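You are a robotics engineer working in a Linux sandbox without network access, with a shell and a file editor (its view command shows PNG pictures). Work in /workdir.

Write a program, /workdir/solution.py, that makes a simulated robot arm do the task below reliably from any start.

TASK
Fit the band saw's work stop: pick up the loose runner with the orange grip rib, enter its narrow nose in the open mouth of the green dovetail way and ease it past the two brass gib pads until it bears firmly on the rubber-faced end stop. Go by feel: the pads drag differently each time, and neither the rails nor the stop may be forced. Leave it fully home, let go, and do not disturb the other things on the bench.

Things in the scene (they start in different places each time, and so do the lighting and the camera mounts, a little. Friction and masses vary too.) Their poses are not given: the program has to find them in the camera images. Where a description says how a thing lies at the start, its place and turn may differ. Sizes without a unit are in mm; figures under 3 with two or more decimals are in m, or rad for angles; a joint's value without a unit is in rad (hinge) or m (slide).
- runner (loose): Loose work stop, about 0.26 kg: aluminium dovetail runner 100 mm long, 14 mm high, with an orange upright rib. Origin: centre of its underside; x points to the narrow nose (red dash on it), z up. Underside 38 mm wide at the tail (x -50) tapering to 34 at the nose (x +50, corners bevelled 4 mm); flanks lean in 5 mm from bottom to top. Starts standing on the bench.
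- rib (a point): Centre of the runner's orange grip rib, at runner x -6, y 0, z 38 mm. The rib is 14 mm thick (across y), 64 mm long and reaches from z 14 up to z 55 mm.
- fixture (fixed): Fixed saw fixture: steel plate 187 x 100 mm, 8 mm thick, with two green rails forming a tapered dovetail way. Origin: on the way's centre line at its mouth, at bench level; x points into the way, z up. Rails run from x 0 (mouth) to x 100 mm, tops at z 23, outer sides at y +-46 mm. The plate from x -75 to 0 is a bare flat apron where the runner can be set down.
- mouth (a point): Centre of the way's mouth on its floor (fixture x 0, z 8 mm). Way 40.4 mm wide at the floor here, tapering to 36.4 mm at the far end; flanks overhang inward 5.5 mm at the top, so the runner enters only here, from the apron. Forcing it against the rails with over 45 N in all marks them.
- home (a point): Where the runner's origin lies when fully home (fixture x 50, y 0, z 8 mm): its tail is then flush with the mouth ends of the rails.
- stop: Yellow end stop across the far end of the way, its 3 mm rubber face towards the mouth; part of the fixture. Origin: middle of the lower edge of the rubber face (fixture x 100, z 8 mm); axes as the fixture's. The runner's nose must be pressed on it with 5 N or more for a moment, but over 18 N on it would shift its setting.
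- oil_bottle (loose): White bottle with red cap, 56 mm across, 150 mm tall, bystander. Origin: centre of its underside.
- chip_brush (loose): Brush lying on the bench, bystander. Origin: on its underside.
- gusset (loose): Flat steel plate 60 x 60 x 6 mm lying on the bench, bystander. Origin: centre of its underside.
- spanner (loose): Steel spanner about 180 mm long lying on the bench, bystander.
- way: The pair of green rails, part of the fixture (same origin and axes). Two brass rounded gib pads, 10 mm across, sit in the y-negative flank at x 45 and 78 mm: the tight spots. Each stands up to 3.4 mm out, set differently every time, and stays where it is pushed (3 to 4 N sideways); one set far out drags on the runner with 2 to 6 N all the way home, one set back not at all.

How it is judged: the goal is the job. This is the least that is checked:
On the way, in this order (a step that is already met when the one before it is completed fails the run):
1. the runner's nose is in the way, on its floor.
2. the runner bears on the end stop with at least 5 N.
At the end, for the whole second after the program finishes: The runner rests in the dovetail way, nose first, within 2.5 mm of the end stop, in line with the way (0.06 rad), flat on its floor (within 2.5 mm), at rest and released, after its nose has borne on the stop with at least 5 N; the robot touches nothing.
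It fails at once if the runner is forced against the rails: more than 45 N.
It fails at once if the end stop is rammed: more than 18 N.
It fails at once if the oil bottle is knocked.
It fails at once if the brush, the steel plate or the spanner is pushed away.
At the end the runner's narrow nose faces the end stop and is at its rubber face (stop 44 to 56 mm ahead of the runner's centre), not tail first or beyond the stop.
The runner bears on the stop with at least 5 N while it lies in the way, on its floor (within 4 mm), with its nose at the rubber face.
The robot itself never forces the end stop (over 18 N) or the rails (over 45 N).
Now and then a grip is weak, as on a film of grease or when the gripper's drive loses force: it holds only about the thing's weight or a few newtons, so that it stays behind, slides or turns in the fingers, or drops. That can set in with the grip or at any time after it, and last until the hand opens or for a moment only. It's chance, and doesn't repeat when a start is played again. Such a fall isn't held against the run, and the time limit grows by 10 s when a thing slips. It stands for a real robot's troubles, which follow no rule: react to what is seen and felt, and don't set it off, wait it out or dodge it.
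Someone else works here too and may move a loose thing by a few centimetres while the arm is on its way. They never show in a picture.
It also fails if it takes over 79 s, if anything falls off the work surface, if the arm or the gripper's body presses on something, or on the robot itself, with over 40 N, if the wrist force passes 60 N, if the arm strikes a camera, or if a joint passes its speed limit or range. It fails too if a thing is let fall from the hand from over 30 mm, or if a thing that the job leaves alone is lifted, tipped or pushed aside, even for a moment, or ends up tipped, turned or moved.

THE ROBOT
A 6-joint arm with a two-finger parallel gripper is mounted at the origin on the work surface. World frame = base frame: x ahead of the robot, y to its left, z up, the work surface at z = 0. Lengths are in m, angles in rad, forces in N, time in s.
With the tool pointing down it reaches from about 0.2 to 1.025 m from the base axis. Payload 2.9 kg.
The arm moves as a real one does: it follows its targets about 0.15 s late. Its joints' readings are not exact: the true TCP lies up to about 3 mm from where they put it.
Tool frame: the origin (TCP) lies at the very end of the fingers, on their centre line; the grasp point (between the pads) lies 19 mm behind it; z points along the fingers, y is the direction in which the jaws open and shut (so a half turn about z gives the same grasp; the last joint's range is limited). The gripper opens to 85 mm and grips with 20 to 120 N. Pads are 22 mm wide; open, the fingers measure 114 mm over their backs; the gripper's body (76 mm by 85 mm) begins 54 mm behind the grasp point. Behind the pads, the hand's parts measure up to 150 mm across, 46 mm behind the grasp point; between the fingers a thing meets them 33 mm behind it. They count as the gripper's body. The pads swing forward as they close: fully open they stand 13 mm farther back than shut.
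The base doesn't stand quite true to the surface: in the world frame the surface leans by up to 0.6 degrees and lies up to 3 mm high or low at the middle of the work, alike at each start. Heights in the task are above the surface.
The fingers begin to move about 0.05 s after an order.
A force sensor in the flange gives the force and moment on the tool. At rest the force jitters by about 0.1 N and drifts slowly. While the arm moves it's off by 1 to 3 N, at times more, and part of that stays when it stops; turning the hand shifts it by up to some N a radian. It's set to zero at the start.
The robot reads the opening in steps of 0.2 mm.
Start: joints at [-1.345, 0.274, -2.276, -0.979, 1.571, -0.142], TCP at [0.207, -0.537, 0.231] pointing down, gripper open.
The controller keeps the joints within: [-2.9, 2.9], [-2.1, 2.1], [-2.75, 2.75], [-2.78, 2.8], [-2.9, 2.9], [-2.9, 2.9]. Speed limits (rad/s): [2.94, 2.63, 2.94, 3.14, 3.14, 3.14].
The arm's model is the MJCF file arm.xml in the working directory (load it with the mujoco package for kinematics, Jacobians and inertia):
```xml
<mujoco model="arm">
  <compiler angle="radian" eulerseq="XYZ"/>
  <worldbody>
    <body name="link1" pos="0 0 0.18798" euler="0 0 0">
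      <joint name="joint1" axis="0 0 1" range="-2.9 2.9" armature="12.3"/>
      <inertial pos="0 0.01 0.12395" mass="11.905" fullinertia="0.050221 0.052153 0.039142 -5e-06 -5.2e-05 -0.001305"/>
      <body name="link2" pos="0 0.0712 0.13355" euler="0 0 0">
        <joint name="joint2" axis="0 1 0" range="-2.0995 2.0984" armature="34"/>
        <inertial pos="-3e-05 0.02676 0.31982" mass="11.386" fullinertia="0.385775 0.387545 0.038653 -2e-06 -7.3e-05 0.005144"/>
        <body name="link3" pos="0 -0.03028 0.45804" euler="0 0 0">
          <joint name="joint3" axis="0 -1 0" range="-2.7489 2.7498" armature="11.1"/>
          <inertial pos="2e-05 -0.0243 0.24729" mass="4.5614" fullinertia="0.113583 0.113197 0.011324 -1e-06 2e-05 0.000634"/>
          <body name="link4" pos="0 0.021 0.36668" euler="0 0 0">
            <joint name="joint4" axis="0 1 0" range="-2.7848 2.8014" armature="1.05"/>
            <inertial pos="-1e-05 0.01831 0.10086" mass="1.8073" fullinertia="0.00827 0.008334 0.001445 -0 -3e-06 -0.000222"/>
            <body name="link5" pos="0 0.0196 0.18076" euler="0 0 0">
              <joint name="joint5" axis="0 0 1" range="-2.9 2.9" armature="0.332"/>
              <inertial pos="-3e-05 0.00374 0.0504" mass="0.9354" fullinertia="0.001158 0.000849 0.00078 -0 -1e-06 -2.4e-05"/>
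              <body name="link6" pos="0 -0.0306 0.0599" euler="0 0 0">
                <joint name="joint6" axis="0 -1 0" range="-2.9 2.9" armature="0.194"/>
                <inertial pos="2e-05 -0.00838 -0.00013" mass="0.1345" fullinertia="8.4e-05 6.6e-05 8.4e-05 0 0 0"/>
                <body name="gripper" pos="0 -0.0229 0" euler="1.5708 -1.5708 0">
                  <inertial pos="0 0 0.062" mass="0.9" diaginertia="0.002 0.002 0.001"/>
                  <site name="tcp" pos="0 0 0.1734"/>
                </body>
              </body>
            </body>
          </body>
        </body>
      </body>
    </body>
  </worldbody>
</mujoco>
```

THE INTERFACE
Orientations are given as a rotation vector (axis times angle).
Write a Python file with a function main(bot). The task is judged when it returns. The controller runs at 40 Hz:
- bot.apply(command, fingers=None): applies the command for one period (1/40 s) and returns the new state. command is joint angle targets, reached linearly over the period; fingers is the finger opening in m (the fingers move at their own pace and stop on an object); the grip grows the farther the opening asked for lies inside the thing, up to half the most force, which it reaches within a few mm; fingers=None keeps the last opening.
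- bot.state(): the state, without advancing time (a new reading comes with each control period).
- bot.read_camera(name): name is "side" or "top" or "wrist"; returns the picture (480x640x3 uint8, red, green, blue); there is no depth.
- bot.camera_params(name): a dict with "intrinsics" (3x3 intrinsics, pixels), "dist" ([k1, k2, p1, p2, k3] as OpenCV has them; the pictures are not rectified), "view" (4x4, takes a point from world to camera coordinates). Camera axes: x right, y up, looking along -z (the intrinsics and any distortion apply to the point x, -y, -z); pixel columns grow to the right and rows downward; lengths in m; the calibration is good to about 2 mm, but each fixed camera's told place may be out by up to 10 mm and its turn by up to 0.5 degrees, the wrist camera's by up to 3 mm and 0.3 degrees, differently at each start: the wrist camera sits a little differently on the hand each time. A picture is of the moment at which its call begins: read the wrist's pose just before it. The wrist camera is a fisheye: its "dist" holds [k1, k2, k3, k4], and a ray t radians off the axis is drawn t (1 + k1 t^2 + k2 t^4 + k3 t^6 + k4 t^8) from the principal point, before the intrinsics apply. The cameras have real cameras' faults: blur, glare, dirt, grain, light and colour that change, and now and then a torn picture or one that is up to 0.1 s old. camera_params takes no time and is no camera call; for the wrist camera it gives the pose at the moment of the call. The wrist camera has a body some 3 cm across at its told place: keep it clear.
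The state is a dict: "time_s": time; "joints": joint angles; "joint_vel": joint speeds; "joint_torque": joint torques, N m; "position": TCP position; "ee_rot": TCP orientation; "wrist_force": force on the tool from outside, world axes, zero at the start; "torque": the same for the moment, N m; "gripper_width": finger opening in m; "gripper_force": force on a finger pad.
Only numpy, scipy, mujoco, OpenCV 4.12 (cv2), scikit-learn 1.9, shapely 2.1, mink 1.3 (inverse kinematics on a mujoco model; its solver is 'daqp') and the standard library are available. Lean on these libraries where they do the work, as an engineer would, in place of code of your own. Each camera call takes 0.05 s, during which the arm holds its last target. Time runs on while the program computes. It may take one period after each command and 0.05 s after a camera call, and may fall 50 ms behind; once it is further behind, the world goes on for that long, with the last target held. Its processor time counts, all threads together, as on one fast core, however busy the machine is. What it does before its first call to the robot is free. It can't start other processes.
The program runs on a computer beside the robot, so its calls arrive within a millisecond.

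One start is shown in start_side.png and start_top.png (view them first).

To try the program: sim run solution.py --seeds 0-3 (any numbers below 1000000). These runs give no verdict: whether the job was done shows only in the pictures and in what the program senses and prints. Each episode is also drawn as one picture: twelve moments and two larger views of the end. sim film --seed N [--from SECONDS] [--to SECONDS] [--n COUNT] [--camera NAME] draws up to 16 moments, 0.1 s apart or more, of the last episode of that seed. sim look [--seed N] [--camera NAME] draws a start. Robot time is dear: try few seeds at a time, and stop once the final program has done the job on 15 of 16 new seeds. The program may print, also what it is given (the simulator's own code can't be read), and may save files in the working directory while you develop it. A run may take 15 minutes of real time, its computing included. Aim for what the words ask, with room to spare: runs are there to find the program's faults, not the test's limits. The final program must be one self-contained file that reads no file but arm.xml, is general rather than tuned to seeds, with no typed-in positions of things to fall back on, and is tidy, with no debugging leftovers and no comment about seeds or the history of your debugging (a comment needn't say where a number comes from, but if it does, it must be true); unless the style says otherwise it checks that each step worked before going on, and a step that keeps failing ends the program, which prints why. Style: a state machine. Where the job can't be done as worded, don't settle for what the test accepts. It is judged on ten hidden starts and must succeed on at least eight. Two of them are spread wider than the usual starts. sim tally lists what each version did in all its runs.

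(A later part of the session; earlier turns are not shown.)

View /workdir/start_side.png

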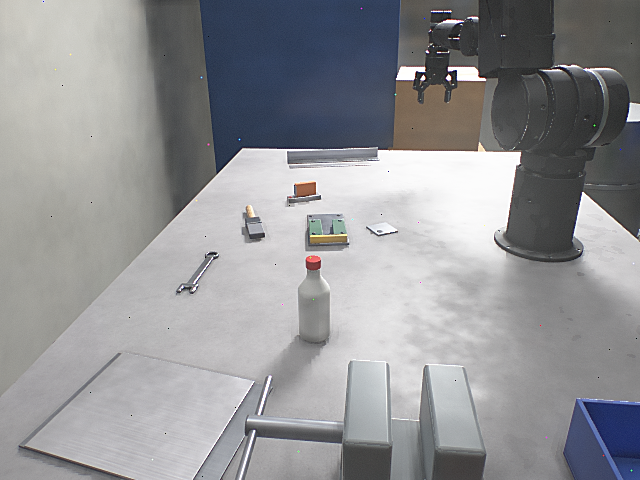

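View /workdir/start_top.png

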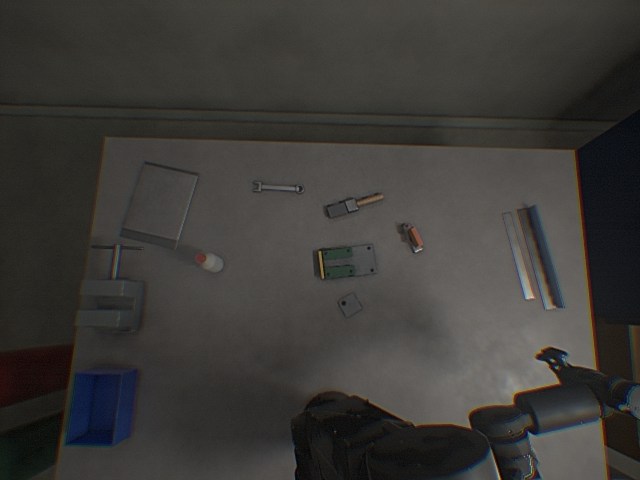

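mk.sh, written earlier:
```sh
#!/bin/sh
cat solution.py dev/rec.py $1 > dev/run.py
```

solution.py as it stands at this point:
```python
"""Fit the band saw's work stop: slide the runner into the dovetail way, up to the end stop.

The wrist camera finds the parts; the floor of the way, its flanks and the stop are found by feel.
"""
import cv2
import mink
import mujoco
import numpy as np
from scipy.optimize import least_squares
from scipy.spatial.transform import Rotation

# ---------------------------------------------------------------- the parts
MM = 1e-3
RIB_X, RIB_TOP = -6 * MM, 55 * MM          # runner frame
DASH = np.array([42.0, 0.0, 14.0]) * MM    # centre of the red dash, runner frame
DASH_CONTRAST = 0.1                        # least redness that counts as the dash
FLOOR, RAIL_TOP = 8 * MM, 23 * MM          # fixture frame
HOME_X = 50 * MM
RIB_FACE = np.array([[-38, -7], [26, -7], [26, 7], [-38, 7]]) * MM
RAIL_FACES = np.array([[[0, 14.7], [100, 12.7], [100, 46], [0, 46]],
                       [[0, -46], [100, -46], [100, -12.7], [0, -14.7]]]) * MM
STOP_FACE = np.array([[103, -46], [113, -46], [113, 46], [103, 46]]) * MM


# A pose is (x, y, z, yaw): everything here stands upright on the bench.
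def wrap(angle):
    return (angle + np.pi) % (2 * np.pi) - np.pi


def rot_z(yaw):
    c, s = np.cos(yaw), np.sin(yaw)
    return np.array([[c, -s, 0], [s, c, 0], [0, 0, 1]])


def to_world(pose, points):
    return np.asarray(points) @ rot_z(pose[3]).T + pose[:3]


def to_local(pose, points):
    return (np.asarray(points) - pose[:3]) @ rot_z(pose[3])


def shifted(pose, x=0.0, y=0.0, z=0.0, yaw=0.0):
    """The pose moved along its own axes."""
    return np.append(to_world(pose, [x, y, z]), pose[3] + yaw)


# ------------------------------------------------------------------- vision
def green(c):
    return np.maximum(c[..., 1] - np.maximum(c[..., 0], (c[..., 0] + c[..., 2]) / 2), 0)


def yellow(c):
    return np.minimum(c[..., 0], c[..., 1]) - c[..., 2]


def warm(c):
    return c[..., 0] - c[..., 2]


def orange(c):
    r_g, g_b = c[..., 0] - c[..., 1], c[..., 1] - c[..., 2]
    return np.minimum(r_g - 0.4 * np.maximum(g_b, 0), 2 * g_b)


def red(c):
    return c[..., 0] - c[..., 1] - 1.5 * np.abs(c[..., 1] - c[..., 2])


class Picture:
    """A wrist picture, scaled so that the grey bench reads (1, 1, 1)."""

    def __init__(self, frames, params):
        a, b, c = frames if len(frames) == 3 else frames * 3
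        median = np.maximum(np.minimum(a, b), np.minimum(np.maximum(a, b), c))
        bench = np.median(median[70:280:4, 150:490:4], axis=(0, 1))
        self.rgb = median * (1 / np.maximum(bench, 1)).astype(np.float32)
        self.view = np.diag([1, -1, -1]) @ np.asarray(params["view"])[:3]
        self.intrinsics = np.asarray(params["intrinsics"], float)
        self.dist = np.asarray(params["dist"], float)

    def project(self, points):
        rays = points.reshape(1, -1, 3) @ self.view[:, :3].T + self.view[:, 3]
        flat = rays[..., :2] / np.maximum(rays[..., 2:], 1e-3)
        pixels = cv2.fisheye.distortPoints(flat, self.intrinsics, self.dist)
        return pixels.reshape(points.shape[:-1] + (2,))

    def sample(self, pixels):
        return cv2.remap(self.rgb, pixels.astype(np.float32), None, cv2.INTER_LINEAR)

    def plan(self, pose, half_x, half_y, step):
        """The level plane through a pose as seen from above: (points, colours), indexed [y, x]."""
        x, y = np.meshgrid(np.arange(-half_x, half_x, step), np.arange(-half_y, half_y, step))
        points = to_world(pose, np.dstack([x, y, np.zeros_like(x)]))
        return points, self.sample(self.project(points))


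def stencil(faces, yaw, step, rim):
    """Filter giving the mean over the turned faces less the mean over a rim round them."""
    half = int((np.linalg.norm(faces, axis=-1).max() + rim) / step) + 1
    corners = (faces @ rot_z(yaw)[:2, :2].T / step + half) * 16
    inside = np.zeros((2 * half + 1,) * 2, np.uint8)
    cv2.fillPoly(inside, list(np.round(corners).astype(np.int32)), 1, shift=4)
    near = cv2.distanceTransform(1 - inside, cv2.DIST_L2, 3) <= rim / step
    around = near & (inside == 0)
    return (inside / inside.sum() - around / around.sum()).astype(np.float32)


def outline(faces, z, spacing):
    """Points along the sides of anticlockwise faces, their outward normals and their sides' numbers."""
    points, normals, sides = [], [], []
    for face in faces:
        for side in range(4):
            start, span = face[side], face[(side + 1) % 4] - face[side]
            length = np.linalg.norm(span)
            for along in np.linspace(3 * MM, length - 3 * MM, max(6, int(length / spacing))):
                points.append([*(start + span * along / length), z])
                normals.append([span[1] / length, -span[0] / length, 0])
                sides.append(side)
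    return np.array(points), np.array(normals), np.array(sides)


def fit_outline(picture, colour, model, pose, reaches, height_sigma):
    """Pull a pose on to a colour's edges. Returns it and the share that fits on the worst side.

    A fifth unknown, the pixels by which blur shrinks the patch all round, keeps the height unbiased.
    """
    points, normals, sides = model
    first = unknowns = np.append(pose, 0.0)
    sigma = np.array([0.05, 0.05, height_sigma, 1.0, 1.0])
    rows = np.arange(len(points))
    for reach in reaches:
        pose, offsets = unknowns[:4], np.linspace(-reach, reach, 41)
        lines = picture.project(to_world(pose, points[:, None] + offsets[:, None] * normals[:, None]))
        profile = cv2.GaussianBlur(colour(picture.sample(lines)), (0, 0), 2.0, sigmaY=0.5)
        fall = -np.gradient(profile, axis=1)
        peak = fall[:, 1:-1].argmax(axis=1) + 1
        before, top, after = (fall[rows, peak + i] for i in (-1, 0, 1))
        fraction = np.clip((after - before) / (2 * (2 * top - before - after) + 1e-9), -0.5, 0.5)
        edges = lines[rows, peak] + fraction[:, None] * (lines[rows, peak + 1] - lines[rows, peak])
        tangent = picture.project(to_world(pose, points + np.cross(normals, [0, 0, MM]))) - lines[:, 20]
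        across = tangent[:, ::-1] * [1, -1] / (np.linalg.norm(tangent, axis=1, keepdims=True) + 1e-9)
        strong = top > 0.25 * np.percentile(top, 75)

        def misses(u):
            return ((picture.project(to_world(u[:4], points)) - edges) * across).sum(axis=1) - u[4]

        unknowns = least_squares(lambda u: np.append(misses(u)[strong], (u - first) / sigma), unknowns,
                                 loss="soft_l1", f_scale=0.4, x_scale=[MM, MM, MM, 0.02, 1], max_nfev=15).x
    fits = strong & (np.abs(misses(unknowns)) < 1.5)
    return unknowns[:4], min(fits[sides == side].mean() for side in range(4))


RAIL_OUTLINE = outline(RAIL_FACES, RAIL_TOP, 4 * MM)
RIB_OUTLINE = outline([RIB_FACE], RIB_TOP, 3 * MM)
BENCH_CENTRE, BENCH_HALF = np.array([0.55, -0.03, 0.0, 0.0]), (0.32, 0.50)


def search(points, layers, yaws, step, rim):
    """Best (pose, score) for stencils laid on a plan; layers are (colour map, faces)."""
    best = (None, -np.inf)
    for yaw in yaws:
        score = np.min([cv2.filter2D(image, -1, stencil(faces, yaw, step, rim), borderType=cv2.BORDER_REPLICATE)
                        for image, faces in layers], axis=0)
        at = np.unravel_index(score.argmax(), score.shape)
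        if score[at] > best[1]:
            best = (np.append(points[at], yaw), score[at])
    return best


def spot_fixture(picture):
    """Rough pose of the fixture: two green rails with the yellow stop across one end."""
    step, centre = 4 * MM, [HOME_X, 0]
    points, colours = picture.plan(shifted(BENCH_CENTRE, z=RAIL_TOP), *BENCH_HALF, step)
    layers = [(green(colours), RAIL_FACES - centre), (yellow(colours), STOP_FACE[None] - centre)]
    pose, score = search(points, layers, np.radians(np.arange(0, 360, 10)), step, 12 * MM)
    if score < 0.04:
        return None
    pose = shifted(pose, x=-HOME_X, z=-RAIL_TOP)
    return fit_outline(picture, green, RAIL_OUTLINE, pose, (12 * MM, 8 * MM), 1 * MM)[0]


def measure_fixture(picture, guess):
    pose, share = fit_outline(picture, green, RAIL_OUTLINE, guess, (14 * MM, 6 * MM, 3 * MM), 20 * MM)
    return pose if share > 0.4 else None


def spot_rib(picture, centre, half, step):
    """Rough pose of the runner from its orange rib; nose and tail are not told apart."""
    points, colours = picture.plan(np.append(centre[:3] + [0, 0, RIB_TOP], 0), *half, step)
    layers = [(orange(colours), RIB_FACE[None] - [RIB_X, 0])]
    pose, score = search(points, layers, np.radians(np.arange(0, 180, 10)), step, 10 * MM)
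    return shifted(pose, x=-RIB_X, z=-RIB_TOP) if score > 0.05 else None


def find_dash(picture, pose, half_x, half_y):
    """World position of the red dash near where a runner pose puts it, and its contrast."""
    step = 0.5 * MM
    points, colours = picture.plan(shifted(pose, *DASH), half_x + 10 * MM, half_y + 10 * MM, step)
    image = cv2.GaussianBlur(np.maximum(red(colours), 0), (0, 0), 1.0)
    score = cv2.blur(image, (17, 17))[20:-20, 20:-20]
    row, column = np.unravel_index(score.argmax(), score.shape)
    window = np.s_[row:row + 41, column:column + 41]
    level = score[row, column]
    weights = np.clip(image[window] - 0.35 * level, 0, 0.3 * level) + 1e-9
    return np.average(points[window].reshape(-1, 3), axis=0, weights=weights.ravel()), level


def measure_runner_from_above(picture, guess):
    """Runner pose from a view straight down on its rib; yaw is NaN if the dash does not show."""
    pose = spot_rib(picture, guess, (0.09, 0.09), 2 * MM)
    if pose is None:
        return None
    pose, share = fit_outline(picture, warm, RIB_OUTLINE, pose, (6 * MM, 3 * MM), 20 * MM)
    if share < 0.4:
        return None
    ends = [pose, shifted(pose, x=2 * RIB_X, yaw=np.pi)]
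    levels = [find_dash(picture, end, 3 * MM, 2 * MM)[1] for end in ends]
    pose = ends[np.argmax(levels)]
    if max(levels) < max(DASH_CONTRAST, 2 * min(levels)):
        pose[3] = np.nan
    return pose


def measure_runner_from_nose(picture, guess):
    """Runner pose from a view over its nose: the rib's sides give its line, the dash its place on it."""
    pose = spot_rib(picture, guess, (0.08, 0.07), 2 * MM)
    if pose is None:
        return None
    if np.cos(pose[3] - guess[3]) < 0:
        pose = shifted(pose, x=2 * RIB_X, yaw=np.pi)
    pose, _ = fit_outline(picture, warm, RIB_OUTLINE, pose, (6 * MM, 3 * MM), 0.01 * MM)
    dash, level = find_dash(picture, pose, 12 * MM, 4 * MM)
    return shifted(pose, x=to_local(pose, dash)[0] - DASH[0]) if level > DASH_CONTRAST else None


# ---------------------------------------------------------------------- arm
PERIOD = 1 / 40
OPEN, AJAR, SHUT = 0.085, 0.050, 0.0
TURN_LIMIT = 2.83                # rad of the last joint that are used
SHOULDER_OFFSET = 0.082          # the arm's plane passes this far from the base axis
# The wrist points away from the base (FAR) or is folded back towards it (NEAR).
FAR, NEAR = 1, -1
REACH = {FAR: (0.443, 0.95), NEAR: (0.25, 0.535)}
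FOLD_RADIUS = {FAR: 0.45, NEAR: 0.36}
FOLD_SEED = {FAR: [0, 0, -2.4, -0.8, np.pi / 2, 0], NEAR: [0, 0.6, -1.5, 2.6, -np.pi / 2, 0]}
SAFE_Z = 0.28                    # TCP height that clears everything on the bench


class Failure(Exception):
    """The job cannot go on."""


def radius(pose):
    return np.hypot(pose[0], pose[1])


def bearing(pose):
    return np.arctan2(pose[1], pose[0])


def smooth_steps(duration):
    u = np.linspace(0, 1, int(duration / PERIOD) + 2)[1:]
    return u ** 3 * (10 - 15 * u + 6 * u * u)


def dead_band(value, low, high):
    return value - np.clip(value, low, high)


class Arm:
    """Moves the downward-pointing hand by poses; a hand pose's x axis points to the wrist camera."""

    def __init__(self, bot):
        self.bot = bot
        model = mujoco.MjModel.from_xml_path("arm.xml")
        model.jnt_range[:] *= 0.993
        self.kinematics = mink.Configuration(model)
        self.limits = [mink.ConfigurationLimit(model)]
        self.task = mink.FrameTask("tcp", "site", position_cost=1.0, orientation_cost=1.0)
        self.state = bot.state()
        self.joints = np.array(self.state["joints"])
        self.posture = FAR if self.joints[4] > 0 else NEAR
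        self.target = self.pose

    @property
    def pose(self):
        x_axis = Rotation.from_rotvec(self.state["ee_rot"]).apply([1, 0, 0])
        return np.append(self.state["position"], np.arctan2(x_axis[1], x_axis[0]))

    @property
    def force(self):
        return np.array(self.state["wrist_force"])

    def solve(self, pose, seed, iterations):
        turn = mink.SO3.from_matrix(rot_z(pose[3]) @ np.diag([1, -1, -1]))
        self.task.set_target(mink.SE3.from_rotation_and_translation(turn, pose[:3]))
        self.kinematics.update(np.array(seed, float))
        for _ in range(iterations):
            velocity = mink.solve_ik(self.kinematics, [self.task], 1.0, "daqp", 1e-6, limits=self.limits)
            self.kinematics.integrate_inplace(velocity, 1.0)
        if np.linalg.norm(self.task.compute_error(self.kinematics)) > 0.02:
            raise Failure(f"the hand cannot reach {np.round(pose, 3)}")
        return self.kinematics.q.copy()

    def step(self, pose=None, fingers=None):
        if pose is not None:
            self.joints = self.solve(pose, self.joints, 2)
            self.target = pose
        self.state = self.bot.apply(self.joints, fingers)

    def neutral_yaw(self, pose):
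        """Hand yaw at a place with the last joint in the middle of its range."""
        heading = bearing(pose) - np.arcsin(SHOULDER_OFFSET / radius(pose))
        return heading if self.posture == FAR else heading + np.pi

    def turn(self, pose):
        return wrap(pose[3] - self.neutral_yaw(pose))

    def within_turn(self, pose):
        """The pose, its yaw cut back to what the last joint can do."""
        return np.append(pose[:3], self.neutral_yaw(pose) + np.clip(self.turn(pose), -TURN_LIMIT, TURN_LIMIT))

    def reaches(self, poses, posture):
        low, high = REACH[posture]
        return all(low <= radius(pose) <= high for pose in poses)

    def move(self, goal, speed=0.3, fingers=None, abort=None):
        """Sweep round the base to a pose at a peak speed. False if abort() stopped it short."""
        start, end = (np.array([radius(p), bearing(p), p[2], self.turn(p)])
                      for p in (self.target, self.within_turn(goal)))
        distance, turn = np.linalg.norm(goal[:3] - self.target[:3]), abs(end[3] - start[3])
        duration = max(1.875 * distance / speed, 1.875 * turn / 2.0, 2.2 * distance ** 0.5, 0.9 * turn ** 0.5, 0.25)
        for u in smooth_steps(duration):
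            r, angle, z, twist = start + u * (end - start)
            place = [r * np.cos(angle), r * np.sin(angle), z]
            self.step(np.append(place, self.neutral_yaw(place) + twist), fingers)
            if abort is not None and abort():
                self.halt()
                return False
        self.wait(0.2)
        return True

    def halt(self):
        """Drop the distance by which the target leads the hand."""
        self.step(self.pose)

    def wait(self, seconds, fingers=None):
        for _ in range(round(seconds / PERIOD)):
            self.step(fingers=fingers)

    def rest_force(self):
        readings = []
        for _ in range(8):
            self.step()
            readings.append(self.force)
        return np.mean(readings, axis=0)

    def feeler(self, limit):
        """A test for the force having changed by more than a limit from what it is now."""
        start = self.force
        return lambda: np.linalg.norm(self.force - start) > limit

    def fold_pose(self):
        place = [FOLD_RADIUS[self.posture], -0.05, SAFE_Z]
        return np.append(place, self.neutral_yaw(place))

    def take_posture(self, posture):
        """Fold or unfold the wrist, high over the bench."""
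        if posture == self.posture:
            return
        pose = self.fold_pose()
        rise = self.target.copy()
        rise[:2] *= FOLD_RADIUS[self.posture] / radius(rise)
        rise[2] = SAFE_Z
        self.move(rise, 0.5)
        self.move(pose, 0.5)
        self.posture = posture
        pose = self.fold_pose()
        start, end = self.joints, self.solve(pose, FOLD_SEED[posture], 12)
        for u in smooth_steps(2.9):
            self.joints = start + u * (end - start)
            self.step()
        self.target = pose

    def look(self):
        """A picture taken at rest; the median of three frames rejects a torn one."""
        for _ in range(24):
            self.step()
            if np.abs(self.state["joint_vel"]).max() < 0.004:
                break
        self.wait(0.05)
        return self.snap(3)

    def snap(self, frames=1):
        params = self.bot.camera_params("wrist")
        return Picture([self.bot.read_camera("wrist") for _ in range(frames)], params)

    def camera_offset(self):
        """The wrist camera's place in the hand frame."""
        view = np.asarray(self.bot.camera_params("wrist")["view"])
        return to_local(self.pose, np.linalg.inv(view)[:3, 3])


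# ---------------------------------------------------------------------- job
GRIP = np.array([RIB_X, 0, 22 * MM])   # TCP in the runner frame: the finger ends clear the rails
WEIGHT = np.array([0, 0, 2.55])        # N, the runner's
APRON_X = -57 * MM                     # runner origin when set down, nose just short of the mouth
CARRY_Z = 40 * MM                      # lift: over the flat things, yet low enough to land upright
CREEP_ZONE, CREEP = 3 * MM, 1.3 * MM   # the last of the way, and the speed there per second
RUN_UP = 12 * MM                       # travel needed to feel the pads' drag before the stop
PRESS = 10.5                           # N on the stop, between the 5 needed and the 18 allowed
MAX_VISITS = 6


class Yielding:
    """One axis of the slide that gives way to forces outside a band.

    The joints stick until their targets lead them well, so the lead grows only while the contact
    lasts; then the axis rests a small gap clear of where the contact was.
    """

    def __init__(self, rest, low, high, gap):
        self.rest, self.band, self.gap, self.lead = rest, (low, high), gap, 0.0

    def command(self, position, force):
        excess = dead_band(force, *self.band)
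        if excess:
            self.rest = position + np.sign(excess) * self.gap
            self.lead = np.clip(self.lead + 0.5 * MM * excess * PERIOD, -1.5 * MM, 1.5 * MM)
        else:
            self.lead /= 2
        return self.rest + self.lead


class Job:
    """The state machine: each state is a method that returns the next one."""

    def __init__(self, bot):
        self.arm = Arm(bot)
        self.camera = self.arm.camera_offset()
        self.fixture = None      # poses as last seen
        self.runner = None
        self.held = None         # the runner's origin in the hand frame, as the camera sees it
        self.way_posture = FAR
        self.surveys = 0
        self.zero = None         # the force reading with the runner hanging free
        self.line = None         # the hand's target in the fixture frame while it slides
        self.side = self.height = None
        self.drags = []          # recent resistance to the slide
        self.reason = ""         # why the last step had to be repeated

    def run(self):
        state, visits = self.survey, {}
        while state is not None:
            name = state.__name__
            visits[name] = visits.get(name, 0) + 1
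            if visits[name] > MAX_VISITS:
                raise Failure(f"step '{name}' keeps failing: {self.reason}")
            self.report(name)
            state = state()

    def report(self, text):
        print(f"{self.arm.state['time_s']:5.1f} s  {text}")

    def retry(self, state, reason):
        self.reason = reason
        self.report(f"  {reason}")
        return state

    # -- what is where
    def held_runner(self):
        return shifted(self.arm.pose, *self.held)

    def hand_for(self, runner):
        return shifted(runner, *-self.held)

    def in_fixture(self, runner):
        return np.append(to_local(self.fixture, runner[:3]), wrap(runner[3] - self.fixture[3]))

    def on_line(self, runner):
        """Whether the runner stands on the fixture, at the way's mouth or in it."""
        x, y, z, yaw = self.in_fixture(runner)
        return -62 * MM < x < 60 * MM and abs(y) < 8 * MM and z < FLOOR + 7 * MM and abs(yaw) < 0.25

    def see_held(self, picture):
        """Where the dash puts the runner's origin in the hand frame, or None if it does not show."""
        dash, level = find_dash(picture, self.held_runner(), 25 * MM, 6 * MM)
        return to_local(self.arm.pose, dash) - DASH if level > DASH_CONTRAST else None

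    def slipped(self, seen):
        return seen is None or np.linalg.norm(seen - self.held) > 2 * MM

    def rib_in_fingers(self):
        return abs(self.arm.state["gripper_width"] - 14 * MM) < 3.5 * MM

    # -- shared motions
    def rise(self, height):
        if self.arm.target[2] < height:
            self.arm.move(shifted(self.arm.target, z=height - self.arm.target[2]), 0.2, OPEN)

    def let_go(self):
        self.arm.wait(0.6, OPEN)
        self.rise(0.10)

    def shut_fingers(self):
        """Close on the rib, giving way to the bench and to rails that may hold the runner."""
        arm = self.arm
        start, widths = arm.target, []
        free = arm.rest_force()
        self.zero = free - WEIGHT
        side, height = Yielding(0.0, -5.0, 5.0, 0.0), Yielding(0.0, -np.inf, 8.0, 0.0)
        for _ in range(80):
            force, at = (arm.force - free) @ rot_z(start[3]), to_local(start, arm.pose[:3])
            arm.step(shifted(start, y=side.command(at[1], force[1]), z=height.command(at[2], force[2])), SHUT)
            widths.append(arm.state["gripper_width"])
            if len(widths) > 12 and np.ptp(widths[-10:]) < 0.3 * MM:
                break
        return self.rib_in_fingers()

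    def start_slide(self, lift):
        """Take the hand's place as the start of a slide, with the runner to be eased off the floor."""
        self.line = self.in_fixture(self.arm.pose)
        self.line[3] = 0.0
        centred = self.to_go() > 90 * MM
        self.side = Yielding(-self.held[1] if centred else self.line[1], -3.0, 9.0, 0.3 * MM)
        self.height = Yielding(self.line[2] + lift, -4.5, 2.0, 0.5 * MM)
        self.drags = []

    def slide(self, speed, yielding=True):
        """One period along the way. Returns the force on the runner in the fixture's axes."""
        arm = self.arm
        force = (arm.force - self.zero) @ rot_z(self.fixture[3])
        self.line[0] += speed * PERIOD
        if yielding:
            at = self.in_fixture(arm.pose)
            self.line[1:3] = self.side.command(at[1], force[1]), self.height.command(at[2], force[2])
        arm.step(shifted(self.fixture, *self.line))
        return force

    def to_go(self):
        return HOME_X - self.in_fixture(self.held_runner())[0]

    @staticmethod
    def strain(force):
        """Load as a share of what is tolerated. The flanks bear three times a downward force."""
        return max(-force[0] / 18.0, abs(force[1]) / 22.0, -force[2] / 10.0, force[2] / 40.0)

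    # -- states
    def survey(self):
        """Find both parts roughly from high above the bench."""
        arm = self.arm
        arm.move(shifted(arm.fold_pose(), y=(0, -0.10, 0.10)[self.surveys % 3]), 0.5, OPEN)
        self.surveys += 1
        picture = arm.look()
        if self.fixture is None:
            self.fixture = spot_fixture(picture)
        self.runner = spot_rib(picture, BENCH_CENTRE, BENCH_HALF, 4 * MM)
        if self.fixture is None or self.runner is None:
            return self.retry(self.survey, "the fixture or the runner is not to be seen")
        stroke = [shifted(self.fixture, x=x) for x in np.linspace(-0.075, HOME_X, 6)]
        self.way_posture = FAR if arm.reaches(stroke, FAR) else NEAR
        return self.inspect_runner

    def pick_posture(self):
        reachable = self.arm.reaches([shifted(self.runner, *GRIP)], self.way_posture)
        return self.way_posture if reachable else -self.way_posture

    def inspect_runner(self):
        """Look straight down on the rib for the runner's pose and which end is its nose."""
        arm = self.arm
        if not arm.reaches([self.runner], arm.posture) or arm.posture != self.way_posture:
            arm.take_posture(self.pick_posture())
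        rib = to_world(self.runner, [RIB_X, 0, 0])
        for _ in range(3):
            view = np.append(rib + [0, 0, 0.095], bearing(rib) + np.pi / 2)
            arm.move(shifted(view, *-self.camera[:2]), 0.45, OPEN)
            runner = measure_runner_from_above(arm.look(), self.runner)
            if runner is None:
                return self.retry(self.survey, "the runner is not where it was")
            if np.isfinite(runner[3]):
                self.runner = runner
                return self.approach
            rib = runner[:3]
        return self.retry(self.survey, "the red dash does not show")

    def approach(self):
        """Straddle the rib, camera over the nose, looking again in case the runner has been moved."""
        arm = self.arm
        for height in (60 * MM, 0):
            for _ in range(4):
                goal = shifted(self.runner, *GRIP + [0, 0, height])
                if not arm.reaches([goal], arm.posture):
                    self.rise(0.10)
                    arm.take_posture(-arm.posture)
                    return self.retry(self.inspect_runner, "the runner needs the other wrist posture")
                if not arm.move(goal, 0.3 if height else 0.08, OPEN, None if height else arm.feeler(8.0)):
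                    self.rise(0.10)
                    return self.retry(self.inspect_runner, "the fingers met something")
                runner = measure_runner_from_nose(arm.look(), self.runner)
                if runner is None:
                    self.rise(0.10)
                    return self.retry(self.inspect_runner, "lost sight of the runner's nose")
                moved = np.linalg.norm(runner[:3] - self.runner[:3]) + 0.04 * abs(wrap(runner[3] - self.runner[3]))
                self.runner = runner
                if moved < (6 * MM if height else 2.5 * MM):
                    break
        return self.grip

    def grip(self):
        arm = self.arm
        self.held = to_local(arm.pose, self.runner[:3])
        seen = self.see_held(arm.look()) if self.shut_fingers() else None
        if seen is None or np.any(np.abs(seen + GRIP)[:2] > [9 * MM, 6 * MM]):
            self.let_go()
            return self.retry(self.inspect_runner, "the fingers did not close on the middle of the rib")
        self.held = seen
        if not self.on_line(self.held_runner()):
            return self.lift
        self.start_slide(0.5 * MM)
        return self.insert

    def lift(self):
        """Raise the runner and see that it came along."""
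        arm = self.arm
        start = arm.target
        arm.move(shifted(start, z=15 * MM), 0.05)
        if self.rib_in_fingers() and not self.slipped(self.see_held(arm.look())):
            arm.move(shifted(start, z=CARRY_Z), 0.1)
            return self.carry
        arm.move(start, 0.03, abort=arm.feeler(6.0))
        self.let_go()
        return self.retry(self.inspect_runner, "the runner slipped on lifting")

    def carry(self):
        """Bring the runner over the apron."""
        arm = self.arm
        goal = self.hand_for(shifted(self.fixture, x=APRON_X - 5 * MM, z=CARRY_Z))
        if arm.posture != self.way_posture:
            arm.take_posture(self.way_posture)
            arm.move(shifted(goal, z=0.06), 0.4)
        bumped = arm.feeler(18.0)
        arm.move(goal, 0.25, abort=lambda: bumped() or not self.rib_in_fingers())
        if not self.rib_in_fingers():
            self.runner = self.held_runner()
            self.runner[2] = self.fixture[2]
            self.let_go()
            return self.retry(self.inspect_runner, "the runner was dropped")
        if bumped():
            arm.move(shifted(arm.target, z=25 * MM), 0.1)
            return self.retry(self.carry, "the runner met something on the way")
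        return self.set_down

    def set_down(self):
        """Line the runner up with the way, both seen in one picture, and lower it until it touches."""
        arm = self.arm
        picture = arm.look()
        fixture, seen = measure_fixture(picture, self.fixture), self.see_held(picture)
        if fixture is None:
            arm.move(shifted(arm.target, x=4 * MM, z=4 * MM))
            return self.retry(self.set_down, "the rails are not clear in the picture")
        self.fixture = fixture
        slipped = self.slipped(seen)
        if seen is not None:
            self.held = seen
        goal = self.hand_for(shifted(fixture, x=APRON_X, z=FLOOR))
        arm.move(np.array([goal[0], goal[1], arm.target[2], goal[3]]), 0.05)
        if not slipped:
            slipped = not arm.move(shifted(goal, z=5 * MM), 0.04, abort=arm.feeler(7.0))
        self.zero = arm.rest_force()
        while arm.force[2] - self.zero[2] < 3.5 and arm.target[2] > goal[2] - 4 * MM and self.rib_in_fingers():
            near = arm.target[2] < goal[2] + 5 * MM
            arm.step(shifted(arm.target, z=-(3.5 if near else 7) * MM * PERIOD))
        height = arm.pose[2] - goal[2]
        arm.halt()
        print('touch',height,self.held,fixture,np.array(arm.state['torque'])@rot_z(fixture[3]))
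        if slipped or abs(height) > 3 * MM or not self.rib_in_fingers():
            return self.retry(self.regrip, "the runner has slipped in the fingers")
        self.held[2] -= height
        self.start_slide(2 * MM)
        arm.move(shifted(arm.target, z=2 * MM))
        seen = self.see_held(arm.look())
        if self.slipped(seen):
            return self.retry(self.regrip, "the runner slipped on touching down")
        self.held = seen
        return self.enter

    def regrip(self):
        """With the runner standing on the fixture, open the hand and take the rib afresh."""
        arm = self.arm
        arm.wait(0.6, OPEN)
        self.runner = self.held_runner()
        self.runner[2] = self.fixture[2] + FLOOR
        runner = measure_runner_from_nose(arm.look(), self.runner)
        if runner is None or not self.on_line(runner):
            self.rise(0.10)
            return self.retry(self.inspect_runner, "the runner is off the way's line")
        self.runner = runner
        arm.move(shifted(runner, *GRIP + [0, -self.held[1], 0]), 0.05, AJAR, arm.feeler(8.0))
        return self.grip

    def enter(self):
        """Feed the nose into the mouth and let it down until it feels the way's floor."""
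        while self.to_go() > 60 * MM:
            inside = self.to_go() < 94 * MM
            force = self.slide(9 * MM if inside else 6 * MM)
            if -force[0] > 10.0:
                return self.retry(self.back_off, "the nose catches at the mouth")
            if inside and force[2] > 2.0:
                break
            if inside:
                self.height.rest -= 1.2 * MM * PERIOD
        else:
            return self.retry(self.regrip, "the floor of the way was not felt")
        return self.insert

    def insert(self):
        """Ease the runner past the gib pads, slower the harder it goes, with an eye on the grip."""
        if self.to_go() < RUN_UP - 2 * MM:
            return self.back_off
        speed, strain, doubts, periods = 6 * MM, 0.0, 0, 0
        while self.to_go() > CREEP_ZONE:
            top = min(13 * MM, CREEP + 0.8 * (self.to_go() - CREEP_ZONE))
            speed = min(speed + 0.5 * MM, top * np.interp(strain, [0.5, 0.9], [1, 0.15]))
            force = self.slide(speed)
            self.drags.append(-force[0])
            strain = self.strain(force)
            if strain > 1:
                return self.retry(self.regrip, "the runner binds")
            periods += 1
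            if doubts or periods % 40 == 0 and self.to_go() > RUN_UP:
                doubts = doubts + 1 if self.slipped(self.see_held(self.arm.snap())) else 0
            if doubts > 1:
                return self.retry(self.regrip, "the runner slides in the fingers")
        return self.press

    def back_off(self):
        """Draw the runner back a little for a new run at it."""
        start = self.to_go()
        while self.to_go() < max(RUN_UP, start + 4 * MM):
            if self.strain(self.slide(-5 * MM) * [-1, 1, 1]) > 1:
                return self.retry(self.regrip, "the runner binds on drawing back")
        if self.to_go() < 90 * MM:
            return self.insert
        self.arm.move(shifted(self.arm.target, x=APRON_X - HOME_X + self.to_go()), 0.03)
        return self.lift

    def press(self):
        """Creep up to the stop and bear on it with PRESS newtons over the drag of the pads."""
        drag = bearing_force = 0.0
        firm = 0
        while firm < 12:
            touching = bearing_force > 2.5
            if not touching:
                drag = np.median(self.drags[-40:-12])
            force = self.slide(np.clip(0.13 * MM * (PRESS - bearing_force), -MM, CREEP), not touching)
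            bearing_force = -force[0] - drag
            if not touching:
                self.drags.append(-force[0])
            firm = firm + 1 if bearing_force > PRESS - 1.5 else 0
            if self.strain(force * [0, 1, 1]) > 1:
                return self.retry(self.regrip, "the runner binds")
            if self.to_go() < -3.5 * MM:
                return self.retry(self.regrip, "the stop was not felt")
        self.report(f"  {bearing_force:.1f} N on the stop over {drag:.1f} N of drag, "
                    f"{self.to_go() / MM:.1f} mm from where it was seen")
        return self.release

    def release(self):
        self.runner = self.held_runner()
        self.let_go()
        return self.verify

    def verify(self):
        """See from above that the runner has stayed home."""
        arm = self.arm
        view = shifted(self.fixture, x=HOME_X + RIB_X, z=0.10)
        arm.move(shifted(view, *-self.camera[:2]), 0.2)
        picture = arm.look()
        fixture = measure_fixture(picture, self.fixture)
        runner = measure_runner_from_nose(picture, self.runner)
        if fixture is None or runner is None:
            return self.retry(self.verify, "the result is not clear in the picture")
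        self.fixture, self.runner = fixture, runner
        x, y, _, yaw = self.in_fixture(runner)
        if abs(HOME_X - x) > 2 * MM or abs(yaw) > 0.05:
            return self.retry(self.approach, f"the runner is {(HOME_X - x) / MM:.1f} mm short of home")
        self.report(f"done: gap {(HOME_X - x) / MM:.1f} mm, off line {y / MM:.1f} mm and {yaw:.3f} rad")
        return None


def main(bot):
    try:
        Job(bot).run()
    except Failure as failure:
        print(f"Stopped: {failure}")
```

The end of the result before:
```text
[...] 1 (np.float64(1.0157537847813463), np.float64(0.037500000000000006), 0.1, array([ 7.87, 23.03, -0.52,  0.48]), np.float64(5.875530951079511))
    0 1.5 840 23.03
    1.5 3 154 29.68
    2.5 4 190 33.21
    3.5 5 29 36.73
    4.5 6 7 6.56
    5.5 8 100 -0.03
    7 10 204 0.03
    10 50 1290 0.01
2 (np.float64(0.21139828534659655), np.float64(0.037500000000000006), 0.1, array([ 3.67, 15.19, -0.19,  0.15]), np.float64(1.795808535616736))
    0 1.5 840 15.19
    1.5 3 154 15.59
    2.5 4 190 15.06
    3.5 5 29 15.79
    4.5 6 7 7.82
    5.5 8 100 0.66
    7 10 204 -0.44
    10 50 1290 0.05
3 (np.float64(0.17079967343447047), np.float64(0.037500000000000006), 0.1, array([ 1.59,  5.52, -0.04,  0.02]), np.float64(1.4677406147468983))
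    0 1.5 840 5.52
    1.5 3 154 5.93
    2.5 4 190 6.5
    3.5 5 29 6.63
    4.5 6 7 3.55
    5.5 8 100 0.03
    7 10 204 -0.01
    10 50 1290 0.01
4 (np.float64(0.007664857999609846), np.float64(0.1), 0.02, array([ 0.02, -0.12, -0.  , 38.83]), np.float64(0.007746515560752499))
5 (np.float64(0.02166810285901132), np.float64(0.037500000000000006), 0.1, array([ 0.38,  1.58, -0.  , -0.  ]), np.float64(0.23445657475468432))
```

```bash
cd /workdir; python - <<'E'
s=open('solution.py').read()
def rep(a,b):
    global s
    assert s.count(a)==1,(s.count(a),a)
    s=s.replace(a,b)
def between(a,b,new):
    global s
    i=s.index(a);j=s.index(b,i);s=s[:i]+new+s[j:]
rep('''SAFE_Z = 0.28 ''','''# The joint servos' integrators (Ki/Kp in 1/s) stop while the hand bears on something (N).
SERVO_RATE, SERVO_FREEZE = 4.0, 5.0
SAFE_Z = 0.28 ''')
rep('''        self.target = self.pose

''','''        self.target = self.pose
        self.trim = np.zeros(6)

''')
between("    def step(self, pose=None","    def neutral_yaw",'''    def step(self, pose=None, fingers=None, aim=None):
        """One period towards a pose.

        In contact the servos no longer overcome their joints' friction. Given a pose to aim at,
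        a trim on the targets then does their integrating; otherwise it is handed back to them.
        """
        if pose is not None:
            self.joints = self.solve(pose, self.joints, 2)
            self.target = pose
        error = -self.trim if aim is None else self.solve(aim, self.joints, 2) - self.state["joints"]
        self.trim = np.clip(self.trim + SERVO_RATE * PERIOD * error, -0.014, 0.014)
        self.state = self.bot.apply(self.joints + self.trim, fingers)

''')
between("    def __init__(self, rest, low","class Job:",'''    def __init__(self, rest, low, high, gap):
        self.rest, self.low, self.high, self.gap, self.lead = rest, low, high, gap, 0.0
        self.bounds = rest - 3 * MM, rest + 3 * MM

    def command(self, position, force, slack=0.0):
        excess = force - np.clip(force, self.low - slack, self.high + slack)
        if excess:
            self.rest = np.clip(position + np.sign(excess) * self.gap, *self.bounds)
            self.lead = np.clip(self.lead + 0.6 * MM * excess * PERIOD, -1.5 * MM, 1.5 * MM)
        else:
            self.lead /= 2
        return self.rest + self.lead


''')
between("def dead_band(","class Arm:","")
between("    def shut_fingers","    def to_go(",'''    def shut_fingers(self):
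        """Close on the rib, giving way sideways in case the rails hold the runner."""
        arm = self.arm
        start, widths = arm.target, []
        free = arm.rest_force()
        self.zero = free - WEIGHT
        side = Yielding(0.0, -6.0, 6.0, 0.0)
        for _ in range(80):
            force, at = (arm.force - free) @ rot_z(start[3]), to_local(start, arm.pose[:3])
            pose = shifted(start, y=side.command(at[1], force[1]))
            arm.step(pose, SHUT, pose if abs(force[1]) > SERVO_FREEZE else None)
            widths.append(arm.state["gripper_width"])
            if len(widths) > 12 and np.ptp(widths[-10:]) < 0.3 * MM:
                break
        return self.rib_in_fingers()

    def start_slide(self):
        """Begin a slide where the hand is, by taking the load off the floor."""
        self.line = self.in_fixture(self.arm.pose)
        self.line[3] = 0.0
        centred = self.to_go() > 90 * MM
        self.side = Yielding(-self.held[1] if centred else self.line[1], -3.0, 8.5, 0.3 * MM)
        self.height = Yielding(self.line[2] + SKIM, -4.5, 3.5, SKIM)
        self.drags = []
        for _ in range(60):
            if self.slide(0.0)[2] < 3.5:
                break

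    def slide(self, speed, slack=0.0):
        """One period along the way. Returns the force on the runner in the fixture's axes."""
        arm = self.arm
        force, at = (arm.force - self.zero) @ rot_z(self.fixture[3]), self.in_fixture(arm.pose)
        self.line[0] += speed * PERIOD
        self.line[1] = self.side.command(at[1], force[1], slack)
        self.line[2] = self.height.command(at[2], force[2], slack)
        aim = shifted(self.fixture, at[0], *self.line[1:]) if np.linalg.norm(force) > SERVO_FREEZE else None
        arm.step(shifted(self.fixture, *self.line), aim=aim)
        return force

''')
between("    @staticmethod\n    def strain","    # -- states","")
rep('''class Job:
''','''def strain(force):
    """Load on the runner as a share of what is tolerated; the flanks bear thrice a downward force."""
    return max(abs(force[0]) / 18.0, force[1] / 22.0, -force[1] / 16.0, force[2] / 40.0, -force[2] / 10.0)


def resistance(force):
    """Force against the slide, less the friction of any load on the floor."""
    return -force[0] - 0.2 * max(force[2], 0.0)


class Job:
''')
rep("RUN_UP = 12","SKIM = 0.4 * MM                        # how far the runner is eased off the floor it slides on\nRUN_UP = 12")
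rep("PRESS = 10.5 ","PRESS = 10.0 ")
rep("        self.start_slide(0.5 * MM)\n","        self.start_slide()\n")
between("        self.start_slide(2 * MM)","        seen = self.see_held(arm.look())\n        if self.slipped(seen):","        self.start_slide()\n")
rep("seen = self.see_held(arm.look())\n        if self.slipped(seen):","seen = self.see_held(arm.snap(3))\n        if self.slipped(seen):")
rep("        return self.enter\n","        return self.insert\n")
rep("abs(height) > 3 * MM","abs(height) > 4 * MM")
rep("arm.target[2] > goal[2] - 4 * MM","arm.target[2] > goal[2] - 5.5 * MM")
between("    def enter(self)","    def release(",'''    def insert(self):
        """Ease the runner through the mouth and past the pads, slower the harder it goes."""
        if self.to_go() < RUN_UP - 2 * MM:
            return self.back_off
        speed, load, doubts, periods = 0.0, 0.0, 0, 0
        while self.to_go() > CREEP_ZONE:
            at_mouth = self.to_go() > 93 * MM
            top = 7 * MM if at_mouth else min(13 * MM, CREEP + 0.8 * (self.to_go() - CREEP_ZONE))
            speed = min(speed + 0.5 * MM, max(CREEP, top * np.interp(load, [0.45, 0.85], [1, 0])))
            force = self.slide(speed)
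            self.drags.append(resistance(force))
            load = strain(force)
            if at_mouth and resistance(force) > 9.0:
                return self.retry(self.back_off, "the nose catches at the mouth")
            if load > 1:
                return self.retry(self.regrip, "the runner binds")
            periods += 1
            if doubts or (periods % 40 == 0 and self.to_go() > RUN_UP):
                doubts = doubts + 1 if self.slipped(self.see_held(self.arm.snap())) else 0
            if doubts > 1:
                return self.retry(self.regrip, "the runner slides in the fingers")
        return self.press

    def back_off(self):
        """Draw the runner back a little for a new run at it."""
        goal = max(RUN_UP, self.to_go() + 6 * MM)
        while self.to_go() < goal:
            if strain(self.slide(-5 * MM)) > 1:
                return self.retry(self.regrip, "the runner binds on drawing back")
        return self.insert if goal < 99 * MM else self.lift

    def press(self):
        """Creep up to the stop and bear on it with PRESS newtons over the drag of the pads."""
        drag = on_stop = 0.0
        firm = 0
        while firm < 12:
            touching = on_stop > 2.5
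            if not touching:
                drag = np.median(self.drags[-40:-12])
            speed = np.clip(0.15 * MM * (PRESS - on_stop), -MM, CREEP)
            force = self.slide(speed, slack=0.7 * max(on_stop, 0.0))
            on_stop = resistance(force) - drag
            if not touching:
                self.drags.append(resistance(force))
            firm = firm + 1 if on_stop > PRESS - 1.5 else 0
            if strain(force * [0, 1, 1]) > 1:
                return self.retry(self.regrip, "the runner binds")
            if self.to_go() < -3.5 * MM:
                return self.retry(self.regrip, "the stop was not felt")
        self.report(f"  {on_stop:.1f} N on the stop over {drag:.1f} N of drag, "
                    f"{-self.to_go() / MM:.1f} mm past where it was seen")
        return self.release

''')
open('solution.py','w').write(s)
E
cat > dev/go.sh <<'E'
mkdir -p data/old; mv data/r_* data/old/ 2>/dev/null; sh dev/mk.sh $2; sim run dev/run.py --seeds $1 > out.txt
grep -Ev "s  (survey|inspect_runner|approach|grip|lift|carry|set_down|insert|press|release|verify|regrip)$|printed:" out.txt | sed 's/(forces smoothed.*limit)//'
python dev/plot.py $(grep " log " out.txt | awk '{print $2}' | head -4)
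E
sh dev/go.sh 1-4
```

View /workdir/m.png

```text
seed 1: ran (46.47 s, 0.17 s of it while the program computed)
  peaks : {'wrist_N': 16.36, 'joint_speed': 0.63}
    log 38016
    touch -0.0019634812362441835 [ 0.0055  0.0018 -0.0225] [0.6077 0.1818 0.0014 1.8805] [ 0.2078 -0.0288  0.0603]
     42.4 s    12.7 N on the stop over 1.5 N of drag, -0.0 mm past where it was seen
     45.0 s  done: gap 0.7 mm, off line -0.9 mm and 0.000 rad
seed 2: ran (53.36 s, 0.16 s of it while the program computed)
  peaks : {'wrist_N': 41.92, 'joint_speed': 0.62}; upsets: ['runner was moved 19 mm at 3.8 s']
    log 07592
    touch 0.005854995586794524 [ 0.0059 -0.001  -0.0224] [0.5343 0.0261 0.0011 1.2777] [ 0.3061 -0.1493  0.0739]
     15.8 s    the runner has slipped in the fingers
     17.4 s    the runner is off the way's line
     25.2 s    the runner binds
     32.6 s    the runner binds
     35.6 s    the runner binds
     37.2 s    the runner is off the way's line
     47.3 s    the runner binds
     50.8 s    the runner binds
    Stopped: step 'grip' keeps failing: the runner binds
seed 3: ran (56.33 s, 0.16 s of it while the program computed)
  peaks : {'wrist_N': 28.47, 'joint_speed': 0.62}; upsets: ['runner was moved 25 mm at 3.5 s']
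    log 48832
     13.8 s    the runner slipped on lifting
    touch -0.0016464868395904587 [ 0.0054 -0.0004 -0.0224] [0.4911 0.0774 0.0022 1.6239] [ 0.2497  0.0204 -0.0019]
     41.0 s    the runner binds
     44.0 s  back_off
     52.2 s    10.3 N on the stop over 0.7 N of drag, 0.8 mm past where it was seen
     54.9 s  done: gap 0.9 mm, off line -0.2 mm and 0.001 rad
seed 4: ran (41.63 s, 0.16 s of it while the program computed)
  peaks : {'wrist_N': 17.02, 'joint_speed': 0.63}
    log 55070
    touch -0.001925570981316134 [ 0.0054 -0.0003 -0.0224] [ 0.623   0.086  -0.0014  1.2754] [0.058  0.017  0.0517]
     37.5 s    8.7 N on the stop over 1.3 N of drag, -0.1 mm past where it was seen
     40.2 s  done: gap 1.0 mm, off line -0.4 mm and -0.001 rad
seed 1 drawn, picture: /workdir/pics/film_41_1.png
seed 2 drawn, picture: /workdir/pics/film_41_2.png
seed 3 drawn, picture: /workdir/pics/film_41_3.png
seed 4 drawn, picture: /workdir/pics/film_41_4.png
4 run
```

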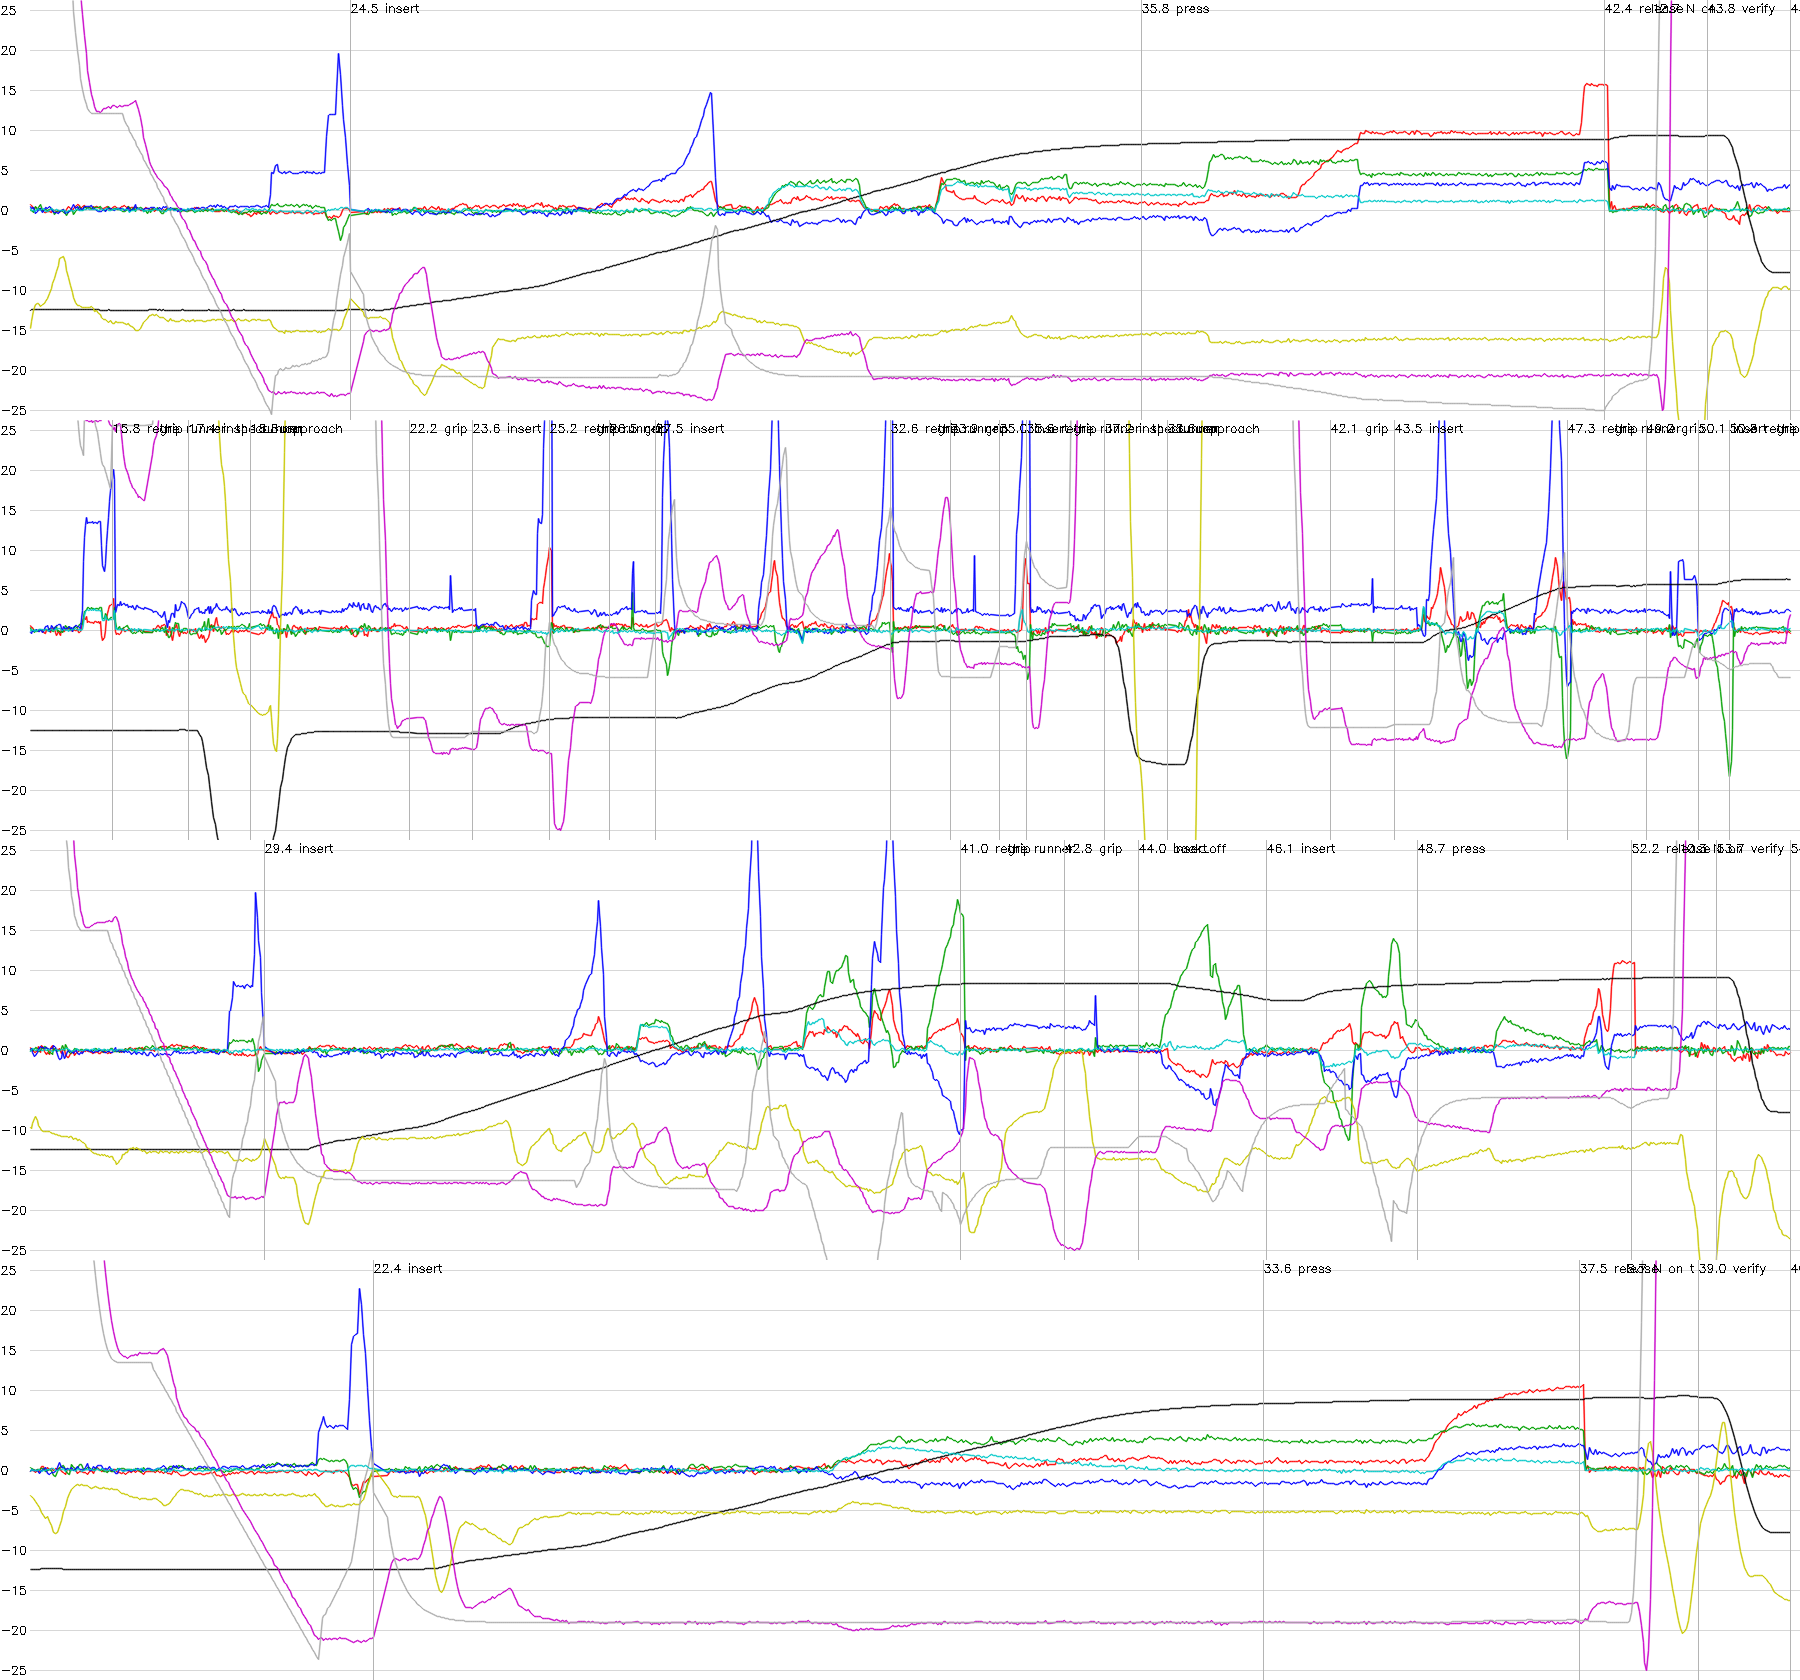

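```bash
cd /workdir; cp solution.py dev/ingrip.py; cat > dev/t6.py <<'E'
import sys,pickle,glob; sys.path.insert(0,'.')
from solution import *
np.set_printoptions(precision=2,suppress=True)
for f in glob.glob('data/r_*')+glob.glob('data/old/r_*'):
    L=pickle.load(open(f,'rb'))
    if not L['ev'][-1][1].startswith('done'): continue
    s,P,im=L['pics'][-1];p=Picture([im],P);F,r=L['ev'][-1][2:4]
    h,sh=fit_outline(p,warm,RIB_OUTLINE,r,(.006,.003),.02);print(f,to_local(F,h[:3])*1e3,sh,to_local(F,r[:3])*1e3)
E
python dev/t6.py
```

```text
data/r_48832.pkl [50.46 -0.14  6.18] 1.0 [49.1  -0.15 12.14]
data/r_55070.pkl [50.33 -0.39  6.29] 1.0 [48.97 -0.38  7.93]
data/r_38016.pkl [49.78 -0.88  6.65] 1.0 [49.33 -0.87  7.94]
data/old/r_48832.pkl [50.37 -0.13  6.93] 1.0 [49.22 -0.14 11.59]
data/old/r_07592.pkl [50.47 -0.07  5.72] 1.0 [49.43 -0.07  7.93]
data/old/r_38016.pkl [50.18 -0.92  4.98] 1.0 [48.56 -0.91  8.37]
```

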